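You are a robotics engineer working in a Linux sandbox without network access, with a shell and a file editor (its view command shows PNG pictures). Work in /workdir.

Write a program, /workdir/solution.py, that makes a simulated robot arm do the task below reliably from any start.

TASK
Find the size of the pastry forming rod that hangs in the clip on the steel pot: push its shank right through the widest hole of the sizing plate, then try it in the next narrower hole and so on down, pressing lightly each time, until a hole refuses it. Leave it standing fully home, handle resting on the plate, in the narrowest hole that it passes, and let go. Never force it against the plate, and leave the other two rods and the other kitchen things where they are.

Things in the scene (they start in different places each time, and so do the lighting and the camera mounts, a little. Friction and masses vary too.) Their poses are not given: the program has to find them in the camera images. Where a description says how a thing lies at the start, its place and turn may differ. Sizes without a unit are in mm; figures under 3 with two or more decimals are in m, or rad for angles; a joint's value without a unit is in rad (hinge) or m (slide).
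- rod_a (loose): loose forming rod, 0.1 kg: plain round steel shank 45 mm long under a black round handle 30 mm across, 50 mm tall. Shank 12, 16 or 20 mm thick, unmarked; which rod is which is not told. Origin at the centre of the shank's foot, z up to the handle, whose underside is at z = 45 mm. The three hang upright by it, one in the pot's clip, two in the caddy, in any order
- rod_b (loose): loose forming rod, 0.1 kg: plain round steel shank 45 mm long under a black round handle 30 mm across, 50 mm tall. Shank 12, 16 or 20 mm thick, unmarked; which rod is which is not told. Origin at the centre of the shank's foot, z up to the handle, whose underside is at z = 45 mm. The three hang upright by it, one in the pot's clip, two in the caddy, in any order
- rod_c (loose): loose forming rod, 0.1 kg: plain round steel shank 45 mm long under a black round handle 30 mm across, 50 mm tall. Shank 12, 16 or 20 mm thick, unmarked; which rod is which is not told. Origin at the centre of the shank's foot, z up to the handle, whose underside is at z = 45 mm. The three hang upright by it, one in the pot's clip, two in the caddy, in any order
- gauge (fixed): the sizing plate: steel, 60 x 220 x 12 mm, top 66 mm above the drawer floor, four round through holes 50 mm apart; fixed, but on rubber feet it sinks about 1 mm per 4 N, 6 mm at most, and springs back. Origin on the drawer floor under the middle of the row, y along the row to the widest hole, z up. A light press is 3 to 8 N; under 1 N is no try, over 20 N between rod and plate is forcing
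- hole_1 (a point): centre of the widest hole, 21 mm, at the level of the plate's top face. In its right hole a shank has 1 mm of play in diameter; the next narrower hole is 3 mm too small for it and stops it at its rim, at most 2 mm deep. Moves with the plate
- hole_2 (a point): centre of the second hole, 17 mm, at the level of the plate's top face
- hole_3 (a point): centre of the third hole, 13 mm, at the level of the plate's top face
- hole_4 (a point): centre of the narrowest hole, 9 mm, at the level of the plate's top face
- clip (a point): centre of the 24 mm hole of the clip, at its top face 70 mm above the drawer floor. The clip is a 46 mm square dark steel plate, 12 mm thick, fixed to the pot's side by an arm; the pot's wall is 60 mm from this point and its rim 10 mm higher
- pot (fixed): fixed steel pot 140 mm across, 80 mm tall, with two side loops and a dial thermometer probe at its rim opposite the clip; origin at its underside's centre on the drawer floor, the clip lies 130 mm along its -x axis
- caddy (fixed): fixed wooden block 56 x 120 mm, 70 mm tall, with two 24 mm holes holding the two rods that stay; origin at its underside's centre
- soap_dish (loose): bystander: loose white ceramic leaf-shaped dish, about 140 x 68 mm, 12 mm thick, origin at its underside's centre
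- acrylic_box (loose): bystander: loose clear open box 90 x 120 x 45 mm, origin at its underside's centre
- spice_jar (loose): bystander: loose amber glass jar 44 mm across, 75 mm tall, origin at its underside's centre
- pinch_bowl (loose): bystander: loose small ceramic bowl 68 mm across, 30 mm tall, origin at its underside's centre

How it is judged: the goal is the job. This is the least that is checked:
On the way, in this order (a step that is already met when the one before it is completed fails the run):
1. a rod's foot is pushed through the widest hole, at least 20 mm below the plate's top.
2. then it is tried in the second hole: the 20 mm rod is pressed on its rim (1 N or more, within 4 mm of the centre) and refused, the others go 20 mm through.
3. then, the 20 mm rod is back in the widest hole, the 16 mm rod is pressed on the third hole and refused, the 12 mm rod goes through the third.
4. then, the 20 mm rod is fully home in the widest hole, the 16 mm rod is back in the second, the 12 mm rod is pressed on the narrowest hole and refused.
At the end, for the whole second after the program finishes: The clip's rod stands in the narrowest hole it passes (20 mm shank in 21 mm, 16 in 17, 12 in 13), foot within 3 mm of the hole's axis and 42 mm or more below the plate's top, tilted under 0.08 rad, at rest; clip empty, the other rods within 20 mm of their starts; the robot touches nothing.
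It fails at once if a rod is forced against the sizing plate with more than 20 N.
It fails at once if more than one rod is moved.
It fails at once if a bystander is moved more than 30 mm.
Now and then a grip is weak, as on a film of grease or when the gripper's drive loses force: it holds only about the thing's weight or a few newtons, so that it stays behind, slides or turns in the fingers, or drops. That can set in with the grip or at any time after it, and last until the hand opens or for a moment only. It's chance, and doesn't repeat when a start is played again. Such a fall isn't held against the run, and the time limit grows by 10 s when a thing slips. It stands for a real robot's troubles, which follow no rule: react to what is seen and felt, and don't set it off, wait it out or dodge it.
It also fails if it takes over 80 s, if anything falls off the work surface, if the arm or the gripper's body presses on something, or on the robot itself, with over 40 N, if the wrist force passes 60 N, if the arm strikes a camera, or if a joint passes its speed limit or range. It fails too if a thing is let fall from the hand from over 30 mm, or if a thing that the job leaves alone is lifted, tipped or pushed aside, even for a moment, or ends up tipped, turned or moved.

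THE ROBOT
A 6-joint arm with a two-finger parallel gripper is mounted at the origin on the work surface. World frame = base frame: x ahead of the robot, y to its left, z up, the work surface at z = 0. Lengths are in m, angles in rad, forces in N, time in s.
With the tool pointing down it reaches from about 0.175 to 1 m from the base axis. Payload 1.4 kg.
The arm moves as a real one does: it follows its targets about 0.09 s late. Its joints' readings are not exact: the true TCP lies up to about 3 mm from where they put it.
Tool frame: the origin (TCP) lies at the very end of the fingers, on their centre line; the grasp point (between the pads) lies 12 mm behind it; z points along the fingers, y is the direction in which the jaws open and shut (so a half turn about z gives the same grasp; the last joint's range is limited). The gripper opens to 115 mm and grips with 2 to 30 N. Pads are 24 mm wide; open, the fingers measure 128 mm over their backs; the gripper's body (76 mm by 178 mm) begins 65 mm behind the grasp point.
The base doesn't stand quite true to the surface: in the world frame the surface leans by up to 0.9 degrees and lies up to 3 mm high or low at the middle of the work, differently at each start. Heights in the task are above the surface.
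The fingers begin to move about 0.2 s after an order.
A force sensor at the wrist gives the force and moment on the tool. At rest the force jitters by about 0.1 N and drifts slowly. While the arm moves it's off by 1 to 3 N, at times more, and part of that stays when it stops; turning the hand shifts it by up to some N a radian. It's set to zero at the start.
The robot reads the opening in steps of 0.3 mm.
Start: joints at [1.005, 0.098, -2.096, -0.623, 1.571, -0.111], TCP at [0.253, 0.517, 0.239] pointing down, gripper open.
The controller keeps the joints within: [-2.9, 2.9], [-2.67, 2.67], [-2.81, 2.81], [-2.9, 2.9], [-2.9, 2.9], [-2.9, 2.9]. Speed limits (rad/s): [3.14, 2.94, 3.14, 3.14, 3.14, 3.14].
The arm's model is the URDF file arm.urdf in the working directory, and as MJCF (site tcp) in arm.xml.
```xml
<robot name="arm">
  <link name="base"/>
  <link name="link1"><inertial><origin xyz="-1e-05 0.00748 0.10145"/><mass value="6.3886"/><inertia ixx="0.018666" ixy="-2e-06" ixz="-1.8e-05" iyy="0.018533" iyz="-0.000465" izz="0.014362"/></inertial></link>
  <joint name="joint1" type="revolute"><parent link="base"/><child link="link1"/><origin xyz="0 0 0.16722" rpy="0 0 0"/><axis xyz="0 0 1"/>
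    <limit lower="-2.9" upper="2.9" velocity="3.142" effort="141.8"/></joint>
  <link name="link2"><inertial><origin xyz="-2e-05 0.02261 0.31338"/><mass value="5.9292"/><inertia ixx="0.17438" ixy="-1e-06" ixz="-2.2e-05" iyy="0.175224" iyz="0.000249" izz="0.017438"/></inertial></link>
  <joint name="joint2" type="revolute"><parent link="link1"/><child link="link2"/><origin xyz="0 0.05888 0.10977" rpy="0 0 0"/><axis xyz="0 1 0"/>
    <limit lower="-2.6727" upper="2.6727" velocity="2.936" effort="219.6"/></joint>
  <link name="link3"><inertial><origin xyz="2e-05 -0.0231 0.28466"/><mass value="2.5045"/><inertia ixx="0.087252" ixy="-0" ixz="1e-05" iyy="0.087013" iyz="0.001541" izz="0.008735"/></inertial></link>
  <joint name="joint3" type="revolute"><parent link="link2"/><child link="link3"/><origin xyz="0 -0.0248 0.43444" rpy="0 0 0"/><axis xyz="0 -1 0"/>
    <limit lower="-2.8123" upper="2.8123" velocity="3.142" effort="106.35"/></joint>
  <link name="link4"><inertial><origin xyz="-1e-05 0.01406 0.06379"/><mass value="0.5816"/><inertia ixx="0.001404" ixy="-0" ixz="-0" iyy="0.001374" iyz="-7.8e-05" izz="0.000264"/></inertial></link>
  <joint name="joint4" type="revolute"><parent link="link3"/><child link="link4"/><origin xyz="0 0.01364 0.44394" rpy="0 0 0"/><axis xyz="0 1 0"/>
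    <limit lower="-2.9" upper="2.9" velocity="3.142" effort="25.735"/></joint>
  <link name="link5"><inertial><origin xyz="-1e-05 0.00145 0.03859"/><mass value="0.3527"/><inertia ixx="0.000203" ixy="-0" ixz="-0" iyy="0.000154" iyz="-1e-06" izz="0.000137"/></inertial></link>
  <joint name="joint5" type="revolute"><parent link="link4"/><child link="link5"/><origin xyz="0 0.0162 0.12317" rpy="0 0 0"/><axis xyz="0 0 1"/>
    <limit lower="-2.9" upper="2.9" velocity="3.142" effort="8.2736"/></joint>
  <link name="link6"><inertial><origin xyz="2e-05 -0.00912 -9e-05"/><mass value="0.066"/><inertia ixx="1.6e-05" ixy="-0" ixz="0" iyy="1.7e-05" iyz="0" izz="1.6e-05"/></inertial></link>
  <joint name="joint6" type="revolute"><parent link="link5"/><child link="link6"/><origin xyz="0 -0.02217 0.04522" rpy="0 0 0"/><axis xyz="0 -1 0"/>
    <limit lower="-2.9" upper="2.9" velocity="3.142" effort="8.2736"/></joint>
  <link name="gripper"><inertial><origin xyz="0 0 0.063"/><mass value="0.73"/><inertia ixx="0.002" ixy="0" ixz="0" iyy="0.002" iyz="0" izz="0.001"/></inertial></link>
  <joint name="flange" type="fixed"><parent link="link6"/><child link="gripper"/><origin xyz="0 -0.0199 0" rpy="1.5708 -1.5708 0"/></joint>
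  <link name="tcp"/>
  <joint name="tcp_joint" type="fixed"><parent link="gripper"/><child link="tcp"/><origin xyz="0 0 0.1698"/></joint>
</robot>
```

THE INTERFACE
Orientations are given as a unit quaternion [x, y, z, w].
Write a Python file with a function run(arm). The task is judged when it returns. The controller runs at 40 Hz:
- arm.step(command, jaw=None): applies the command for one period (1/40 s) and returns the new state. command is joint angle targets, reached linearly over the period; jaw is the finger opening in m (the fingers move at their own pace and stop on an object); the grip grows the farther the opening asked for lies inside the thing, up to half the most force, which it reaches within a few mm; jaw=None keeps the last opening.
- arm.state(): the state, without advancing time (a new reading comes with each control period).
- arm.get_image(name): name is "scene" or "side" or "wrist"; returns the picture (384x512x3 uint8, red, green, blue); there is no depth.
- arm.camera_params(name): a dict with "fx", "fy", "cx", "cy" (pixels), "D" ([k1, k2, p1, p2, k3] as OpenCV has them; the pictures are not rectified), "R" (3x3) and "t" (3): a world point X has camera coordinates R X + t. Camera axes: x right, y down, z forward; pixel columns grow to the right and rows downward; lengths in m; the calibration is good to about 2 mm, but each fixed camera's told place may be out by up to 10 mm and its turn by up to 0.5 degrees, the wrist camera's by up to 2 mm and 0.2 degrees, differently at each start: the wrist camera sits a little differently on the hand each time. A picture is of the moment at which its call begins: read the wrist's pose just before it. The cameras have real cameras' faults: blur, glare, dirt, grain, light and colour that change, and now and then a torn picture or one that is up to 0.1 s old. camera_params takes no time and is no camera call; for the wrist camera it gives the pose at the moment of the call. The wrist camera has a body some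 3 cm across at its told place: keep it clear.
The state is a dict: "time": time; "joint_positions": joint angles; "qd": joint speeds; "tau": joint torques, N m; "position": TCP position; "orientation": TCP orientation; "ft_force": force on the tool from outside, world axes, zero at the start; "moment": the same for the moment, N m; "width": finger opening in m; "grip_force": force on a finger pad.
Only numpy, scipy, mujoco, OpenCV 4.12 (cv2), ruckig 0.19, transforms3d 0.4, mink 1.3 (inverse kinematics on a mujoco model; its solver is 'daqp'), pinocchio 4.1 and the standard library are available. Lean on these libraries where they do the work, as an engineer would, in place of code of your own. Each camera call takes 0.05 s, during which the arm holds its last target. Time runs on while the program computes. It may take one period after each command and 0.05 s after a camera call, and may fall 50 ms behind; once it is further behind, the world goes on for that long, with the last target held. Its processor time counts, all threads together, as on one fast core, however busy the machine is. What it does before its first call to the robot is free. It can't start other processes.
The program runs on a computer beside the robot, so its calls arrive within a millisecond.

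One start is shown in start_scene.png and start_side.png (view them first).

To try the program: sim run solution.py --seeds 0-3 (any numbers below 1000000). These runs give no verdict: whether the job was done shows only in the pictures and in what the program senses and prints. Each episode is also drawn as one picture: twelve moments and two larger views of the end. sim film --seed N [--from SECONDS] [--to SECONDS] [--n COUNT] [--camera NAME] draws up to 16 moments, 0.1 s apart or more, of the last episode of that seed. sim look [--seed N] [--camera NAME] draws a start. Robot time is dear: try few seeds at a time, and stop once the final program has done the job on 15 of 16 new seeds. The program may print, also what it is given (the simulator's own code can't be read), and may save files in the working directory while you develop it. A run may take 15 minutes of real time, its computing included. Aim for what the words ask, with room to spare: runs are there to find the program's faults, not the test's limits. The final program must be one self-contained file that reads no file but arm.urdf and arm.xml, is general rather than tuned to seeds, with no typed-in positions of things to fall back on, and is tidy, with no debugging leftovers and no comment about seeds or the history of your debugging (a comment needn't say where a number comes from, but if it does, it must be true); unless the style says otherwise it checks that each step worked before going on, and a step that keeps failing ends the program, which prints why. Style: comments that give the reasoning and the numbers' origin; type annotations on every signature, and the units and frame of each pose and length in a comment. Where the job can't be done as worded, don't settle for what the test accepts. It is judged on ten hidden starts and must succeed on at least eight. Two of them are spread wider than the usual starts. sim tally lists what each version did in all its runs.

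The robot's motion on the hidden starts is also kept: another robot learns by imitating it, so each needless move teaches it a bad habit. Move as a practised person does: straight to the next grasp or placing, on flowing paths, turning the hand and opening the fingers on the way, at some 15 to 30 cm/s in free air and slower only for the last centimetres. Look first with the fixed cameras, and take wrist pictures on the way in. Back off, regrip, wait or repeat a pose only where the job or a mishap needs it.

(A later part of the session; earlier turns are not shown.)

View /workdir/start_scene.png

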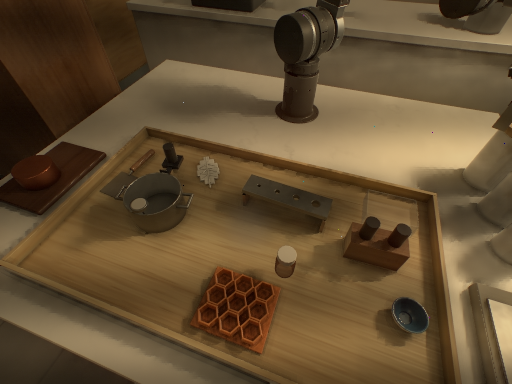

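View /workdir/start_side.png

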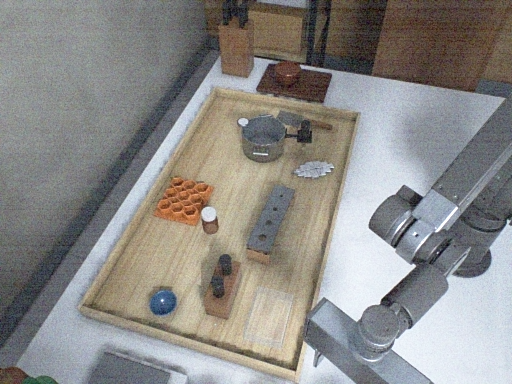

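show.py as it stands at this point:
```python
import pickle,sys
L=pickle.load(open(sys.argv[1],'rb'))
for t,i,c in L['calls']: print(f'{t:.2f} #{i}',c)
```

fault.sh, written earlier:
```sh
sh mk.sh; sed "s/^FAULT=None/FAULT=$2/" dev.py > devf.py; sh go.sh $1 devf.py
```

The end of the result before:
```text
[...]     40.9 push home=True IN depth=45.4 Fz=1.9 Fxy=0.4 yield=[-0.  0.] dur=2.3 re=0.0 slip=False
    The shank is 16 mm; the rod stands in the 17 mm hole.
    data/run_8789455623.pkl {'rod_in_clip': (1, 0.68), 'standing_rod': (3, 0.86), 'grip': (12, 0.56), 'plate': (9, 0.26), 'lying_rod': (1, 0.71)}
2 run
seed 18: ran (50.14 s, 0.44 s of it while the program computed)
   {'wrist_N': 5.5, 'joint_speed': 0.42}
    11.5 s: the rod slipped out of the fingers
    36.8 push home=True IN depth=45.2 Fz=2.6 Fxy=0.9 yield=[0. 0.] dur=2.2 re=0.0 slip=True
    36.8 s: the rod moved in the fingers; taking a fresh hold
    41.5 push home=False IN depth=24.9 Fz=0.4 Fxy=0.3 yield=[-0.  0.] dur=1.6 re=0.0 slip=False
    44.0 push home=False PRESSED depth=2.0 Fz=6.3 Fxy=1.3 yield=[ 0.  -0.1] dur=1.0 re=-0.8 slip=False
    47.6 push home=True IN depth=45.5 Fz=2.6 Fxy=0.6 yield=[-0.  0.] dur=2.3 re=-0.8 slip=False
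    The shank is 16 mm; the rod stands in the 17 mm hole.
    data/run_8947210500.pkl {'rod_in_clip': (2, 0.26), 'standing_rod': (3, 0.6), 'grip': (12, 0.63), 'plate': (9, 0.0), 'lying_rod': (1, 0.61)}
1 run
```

```bash
cd /workdir; python3 show.py data/run_8947210500.pkl | head -4; echo A; sh fault.sh 3 "('lift_clear',1,0,0.0305,0.8)"; echo B; sh fault.sh 7 "('push',2,0,0.0299,99)"; echo C;  sh fault.sh 8 "('lift_clear',2,0,0.02996,99)"; echo D; sh fault.sh 5 "('line_up',3,0.1,0.02996,99)"; echo E; sh fault.sh 6 "('lift_clear',3,-0.3,0.02997,99)"
```

```text
0.00 #1 survey_plate 1.09 [521.2  -8.9] -0.31
3.96 #2 fit_rod_in_clip [ 482.3 -271.2   74.5] d=[ 2.4 18.4 -0.5] q=0.26
4.11 #3 fit_rod_in_clip [ 471.4 -304.8   73.9] d=[ -8.5 -15.2  -1.1] q=0.64
5.36 #4 fit_standing_rod [ 471.8 -304.2   74.8] d=[0.4 0.7 0.9] q=0.60
A
seed 3: ran (22.33 s, 0.33 s of it while the program computed)
   {'wrist_N': 5.18, 'joint_speed': 0.2}
    6.5 s: the rod slipped out of the fingers
    13.4 push home=False IN depth=26.0 Fz=0.9 Fxy=0.4 yield=[-0.  0.] dur=1.6 re=0.0 slip=False
    16.1 push home=False PRESSED depth=1.9 Fz=6.2 Fxy=1.0 yield=[-0.4 -0. ] dur=1.1 re=0.8 slip=False
    19.8 push home=True IN depth=45.7 Fz=2.1 Fxy=0.5 yield=[0. 0.] dur=2.3 re=0.8 slip=False
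    The shank is 20 mm; the rod stands in the 21 mm hole.
    data/run_9048224885.pkl {'rod_in_clip': (1, 0.67), 'standing_rod': (4, 0.62), 'grip': (12, 0.27), 'plate': (6, 0.32)}
1 run
B
seed 7: ran (19.23 s, 0.33 s of it while the program computed)
   {'wrist_N': 3.58, 'joint_speed': 0.23}
    10.0 push home=False IN depth=25.7 Fz=0.9 Fxy=0.3 yield=[-0.  0.] dur=1.6 re=0.0 slip=False
    13.0 push home=False PRESSED depth=3.9 Fz=4.7 Fxy=0.3 yield=[-0.  0.] dur=1.3 re=0.0 slip=False
    16.7 push home=True IN depth=45.9 Fz=2.2 Fxy=0.2 yield=[0. 0.] dur=2.3 re=0.0 slip=False
    The shank is 20 mm; the rod stands in the 21 mm hole.
    data/run_9122227358.pkl {'rod_in_clip': (1, 0.73), 'standing_rod': (2, 0.83), 'grip': (8, 0.65), 'plate': (6, 0.32)}
1 run
C
seed 8: ran (19.62 s, 0.62 s of it while the program computed)
   {'wrist_N': 1.47, 'joint_speed': 0.22}
    11.2 push home=False IN depth=26.1 Fz=0.8 Fxy=0.5 yield=[-0.  0.] dur=1.6 re=0.0 slip=False
    14.7 push home=True IN depth=49.3 Fz=1.1 Fxy=0.2 yield=[0. 0.] dur=2.5 re=0.0 slip=True
    14.7 s: the rod moved in the fingers; taking a fresh hold
    Stopped: the fingers keep missing the handle.
    data/run_9185841769.pkl {'rod_in_clip': (1, 0.65), 'standing_rod': (7, 0.37), 'grip': (5, 0.58), 'plate': (4, 0.34)}
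1 run
D
seed 5: ran (26.03 s, 0.71 s of it while the program computed)
   {'wrist_N': 9.4, 'joint_speed': 0.54}
    10.3 push home=False IN depth=27.0 Fz=0.9 Fxy=0.1 yield=[0. 0.] dur=1.6 re=0.0 slip=False
    13.6 push home=False SLID depth=-14.4 Fz=0.7 Fxy=0.2 yield=[-0.  0.] dur=1.6 re=0.0 slip=True
    19.5 push home=True PRESSED depth=20.0 Fz=4.6 Fxy=2.3 yield=[ 2.3 -1. ] dur=2.7 re=-3.0 slip=True
    21.1 push home=True PRESSED depth=-9.9 Fz=6.9 Fxy=4.6 yield=[0. 0.] dur=0.4 re=-3.0 slip=True
    22.0 push home=True PRESSED depth=-10.3 Fz=5.6 Fxy=4.4 yield=[0. 0.] dur=0.3 re=-3.0 slip=True
    22.9 s: the rod caught on something
    Stopped: the wrist camera does not find the rod in the hand.
    data/run_9269544813.pkl {'rod_in_clip': (1, 0.66), 'standing_rod': (1, 0.76), 'grip': (27, 0.29), 'plate': (11, 0.37)}
1 run
E
seed 6: ran (55.19 s, 0.49 s of it while the program computed)
   {'wrist_N': 13.06, 'joint_speed': 0.66}
    10.0 push home=False IN depth=25.8 Fz=2.4 Fxy=1.0 yield=[-0.1  0. ] dur=1.6 re=0.0 slip=False
    12.6 push home=False PRESSED depth=1.7 Fz=6.4 Fxy=1.3 yield=[-0.2  0. ] dur=1.0 re=0.0 slip=False
    17.6 push home=True IN depth=49.1 Fz=5.2 Fxy=0.9 yield=[ 0.3 -0. ] dur=2.7 re=0.0 slip=True
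    19.0 s: the rod was let go but is not seen standing home
    43.7 push home=True PRESSED depth=2.0 Fz=5.5 Fxy=0.4 yield=[ 0.3 -0. ] dur=0.9 re=-2.6 slip=True
    45.7 push home=True PRESSED depth=1.4 Fz=6.3 Fxy=1.2 yield=[ 0. -0.] dur=1.0 re=-2.6 slip=True
    47.8 push home=True PRESSED depth=1.6 Fz=6.1 Fxy=1.1 yield=[ 0.  -0.1] dur=1.0 re=-2.6 slip=True
    49.8 push home=True PRESSED depth=2.0 Fz=6.1 Fxy=0.4 yield=[-0.1 -0. ] dur=1.0 re=-2.6 slip=True
    51.9 push home=True PRESSED depth=1.6 Fz=6.2 Fxy=0.9 yield=[-0. -0.] dur=1.0 re=-2.6 slip=True
    53.9 push home=True PRESSED depth=1.5 Fz=5.7 Fxy=0.6 yield=[-0.  0.] dur=1.0 re=-2.6 slip=True
    Stopped: the rod does not enter the 21 mm hole.
    data/run_9426277777.pkl {'rod_in_clip': (1, 0.57), 'standing_rod': (7, 0.23), 'grip': (23, 0.49), 'plate': (16, 0.36), 'lying_rod': (1, 0.56)}
1 run
```

```bash
cd /workdir; for f in 9048224885 9185841769 9269544813 9426277777; do echo == $f; python3 show.py data/run_$f.pkl | sed 's/votes.*//' | awk -v f=$f '{t=$1+0; if ((f==9048224885&&t<11.5)||(f==9185841769&&t>10)||(f==9269544813&&t>11.5&&t<21)||(f==9426277777&&t>12&&t<44)) print}' | cut -c1-130; done; sim film --seed 8 --from 11 --to 16.5 --n 12 --camera wrist;  sim film --seed 5 --from 12 --to 20 --n 16 --camera wrist; sim film --seed 6 --from 12.5 --to 19 --n 16 --camera wrist
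```

```text
== 9048224885
0.00 #1 survey_plate 1.34 [573.8  77.4] 0.05
3.58 #2 fit_rod_in_clip [ 564.9 -167.    72.6] d=[-6.5 -7.  -2.4] q=0.67
4.56 #3 fit_standing_rod [ 565.4 -166.7   73.1] d=[0.5 0.3 0.5] q=0.78
5.73 #4 fit_grip [  1.4  -0.4   6.9 -24.1  -0.4] foot [  3.   -0.4 -63. ] q=0.34 [13. 10. 44.]
5.88 #5 fit_grip [ -0.4  -0.5  -4.  -58.1  -0.3] foot [  3.6  -0.5 -73.8] q=0.35 [25. 26. 63.]
6.03 #6 fit_grip [ 4.8 -3.2  9.9  0.7 -0.7] foot [  4.8  -3.2 -60.1] q=0.27 [48. 33. 43.]
6.18 #7 fit_grip [  6.5  -1.   11.5 -27.7  -0.9] foot [  8.4  -1.1 -58.5] q=0.40 [11. 24. 56.]
7.13 #8 fit_standing_rod [ 563.6 -167.7   72.5] d=[-1.7 -0.8 -0.1] q=0.62
8.28 #9 fit_standing_rod [ 564.6 -167.4   73.2] d=[1.  0.4 0.7] q=0.82
9.46 #10 fit_grip [ 0.5 -0.9  9.3 -0.   0.7] foot [  0.5  -0.9 -60.7] q=0.69 [77. 61. 12.]
11.06 #11 fit_grip [ 0.1 -0.9  8.8 -5.3  2.2] foot [  0.5  -0.7 -61.2] q=0.74 [77.  5. 13.]
11.06 #11 fit_plate [571.3  71.4  70.9  69.6   1.1  -1.1] q=0.79
11.06 #11 fit_plate [571.3  71.4  70.9  69.6   1.1  -1.1] q=0.79
11.06 #11 fit_plate [ 569.7   72.    67.5 3212.6   -1.     2.1] q=0.32
== 9185841769
11.19 #7 fit_grip [-0.3 -0.2  8.8  7.3 -2.5] foot [ -0.8  -0.4 -61.2] q=0.58 [ 8.  2. 25.]
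11.19 #7 push home=False IN depth=26.1 Fz=0.8 Fxy=0.5 yield=[-0.  0.] dur=1.6 re=0.0 slip=False 
11.77 #8 fit_grip [-1.  -0.2  4.3 20.4 -3.6] foot [ -2.4  -0.4 -65.6] q=0.62 [85. 59.  0.]
14.67 #8 push home=True IN depth=49.3 Fz=1.1 Fxy=0.2 yield=[0. 0.] dur=2.5 re=0.0 slip=True 
15.34 #9 fit_standing_rod [445.5 139.9  71.7] d=[-9.7 -1.8  0.1] q=0.37
15.42 #10 fit_standing_rod [445.4 140.   72. ] d=[-9.8 -1.8  0.4] q=0.40
16.34 #11 fit_standing_rod [444.9 139.8  71.5] d=[-10.3  -1.9  -0.1] q=0.38
16.42 #12 fit_standing_rod [445.5 139.4  72. ] d=[-9.7 -2.3  0.3] q=0.38
17.34 #13 fit_standing_rod [445.  139.5  71.3] d=[-10.2  -2.3  -0.3] q=0.41
17.42 #14 fit_standing_rod [445.4 139.3  71.8] d=[-9.8 -2.4  0.2] q=0.41
== 9269544813
11.93 #9 fit_grip [-1.5 -1.4  6.8  1.2 -3.3] foot [ -1.6  -1.6 -63.2] q=0.64 [60. 84. 65.]
11.93 #9 fit_plate [ 504.7  121.7   71.1 -167.8   -3.4    0.7] q=0.79
13.56 #10 fit_grip [  -8.1   -1.2   24.9 -830.4   -2.3] foot [ 43.6  -1.3 -22.3] q=0.75 [12. 19. 31.]
13.56 #10 push home=False SLID depth=-14.4 Fz=0.7 Fxy=0.2 yield=[-0.  0.] dur=1.6 re=0.0 slip=True 
13.88 #11 fit_grip [  -8.1   -1.1   24.8 -832.3   -3.1] foot [ 43.7  -1.3 -22.3] q=0.72 [14. 34. 17.]
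15.56 #12 fit_grip [  -7.    -1.    26.  -831.8   -6.9] foot [ 44.8  -1.5 -21.2] q=0.73 [ 5. 14. 24.]
15.56 #12 fit_plate [ 503.4  122.5   69.8 -165.    -0.4    7.2] q=0.76
16.06 #13 fit_grip [  -5.1    0.2   28.  -831.9   -9.4] foot [ 46.7  -0.4 -19.1] q=0.73 [19. 15. 21.]
16.06 #13 fit_plate [ 503.3  122.5   69.8 -165.1    2.     7.9] q=0.78
16.53 #14 fit_grip [  -4.6   -0.9   28.5 -831.9  -10.2] foot [ 47.1  -1.6 -18.6] q=0.72 [12. 27. 18.]
16.53 #14 fit_plate [ 503.3  122.5   69.7 -166.7    3.     8.6] q=0.75
17.96 #15 fit_grip [  -4.1   -3.1   29.2 -831.9   -7.7] foot [ 47.6  -3.7 -18. ] q=0.80 [29. 27. 30.]
18.56 #16 fit_grip [  -4.5   -4.1   28.7 -833.    -6.7] foot [ 47.2  -4.6 -18.4] q=0.75 [14. 43. 44.]
19.28 #17 fit_grip [  -3.9   -8.    29.5 -832.3   -3.8] foot [ 47.9  -8.3 -17.6] q=0.76 [9. 5. 0.]
19.46 #17 push home=True PRESSED depth=20.0 Fz=4.6 Fxy=2.3 yield=[ 2.3 -1. ] dur=2.7 re=-3.0 slip=True 
19.96 #18 fit_grip [  -5.2   -8.9   28.  -831.9   -1.9] foot [ 46.6  -9.  -19.1] q=0.74 [34. 36. 21.]
20.61 #19 fit_grip [  -6.    -9.6   27.1 -832.2   -1.3] foot [ 45.8  -9.7 -20. ] q=0.69 [30. 38. 41.]
20.61 #19 fit_plate [ 503.5  122.3   69.2 -166.6    4.3    8.9] q=0.66
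== 9426277777
12.62 #9 push home=False PRESSED depth=1.7 Fz=6.4 Fxy=1.3 yield=[-0.2  0. ] dur=1.0 re=0.0 slip=False 
12.97 #10 fit_grip [-0.9 -1.6  8.2 24.9 -0.7] foot [ -2.7  -1.7 -61.7] q=0.79 [61.  7. 12.]
13.99 #11 fit_grip [-15.5  -1.1 -16.5 411.7  -0.9] foot [-43.6  -1.2 -80.7] q=0.49 [54. 32. 36.]
13.99 #11 fit_plate [432.7   4.5  73.  -95.9   5.   -9.5] q=0.69
14.83 #12 fit_grip [-14.4  -1.1 -16.  400.6  -0.7] foot [-41.7  -1.1 -80.4] q=0.55 [31. 45. 48.]
14.83 #12 fit_plate [431.7   4.   75.2 -97.1   5.  -12.1] q=0.82
17.61 #12 push home=True IN depth=49.1 Fz=5.2 Fxy=0.9 yield=[ 0.3 -0. ] dur=2.7 re=0.0 slip=True 
18.86 #13 fit_standing_rod [444.2  78.3  74.2] d=[ 5.3 -0.3 -0. ] q=0.25
18.93 #14 fit_standing_rod [444.4  77.6  74.2] d=[ 5.5 -1.1 -0.1] q=0.23
19.63 #15 fit_standing_rod [440.4  92.3  74.3] d=[ 1.4 13.6  0. ] q=0.31
19.71 #16 fit_standing_rod [440.2  92.3  74.3] d=[ 1.3 13.6  0. ] q=0.30
19.78 #17 fit_standing_rod [432.4  70.8 118.9] d=[-6.5 -7.9 -0.3] q=0.25
19.86 #18 fit_standing_rod [428.4  88.4 119.6] d=[-10.5   9.7   0.3] q=0.23
22.03 #21 fit_plate [432.3   4.   76.8 -95.5   5.2 -13.8] q=0.64
22.03 #21 fit_plate [432.3   4.   76.8 -95.5   5.2 -13.8] q=0.64
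22.03 #21 fit_lying_rod [551.6  62.8  21.5] d=[-21.1   0.2  -4.3] yaw=3.03 q=0.56
38.06 #22 fit_grip [  0.8  -1.4  -6.9 203.2  -2. ] foot [-13.3  -1.6 -75.5] q=0.73 [47.  6. 21.]
38.94 #23 fit_grip [  1.   -1.5  -6.6 205.3  -1.6] foot [-13.3  -1.6 -75.2] q=0.73 [49.  4. 20.]
42.24 #24 fit_grip [  1.6  -1.6  -6.5 178.   -1.9] foot [-10.8  -1.7 -75.4] q=0.77 [51. 45. 25.]
42.24 #24 fit_plate [432.1   4.3  75.6 -95.5   5.6 -14.5] q=0.86
42.72 #25 fit_grip [  0.8  -1.6  -6.9 204.6  -1.4] foot [-13.5  -1.7 -75.4] q=0.77 [54.  0. 37.]
42.72 #25 fit_plate [432.    4.3  75.5 -94.9   5.7 -15.4] q=0.81
43.67 #25 push home=True PRESSED depth=2.0 Fz=5.5 Fxy=0.4 yield=[ 0.3 -0. ] dur=0.9 re=-2.6 slip=True 
picture: /workdir/pics/part_0_8.png
picture: /workdir/pics/part_1_5.png
picture: /workdir/pics/part_2_6.png
```

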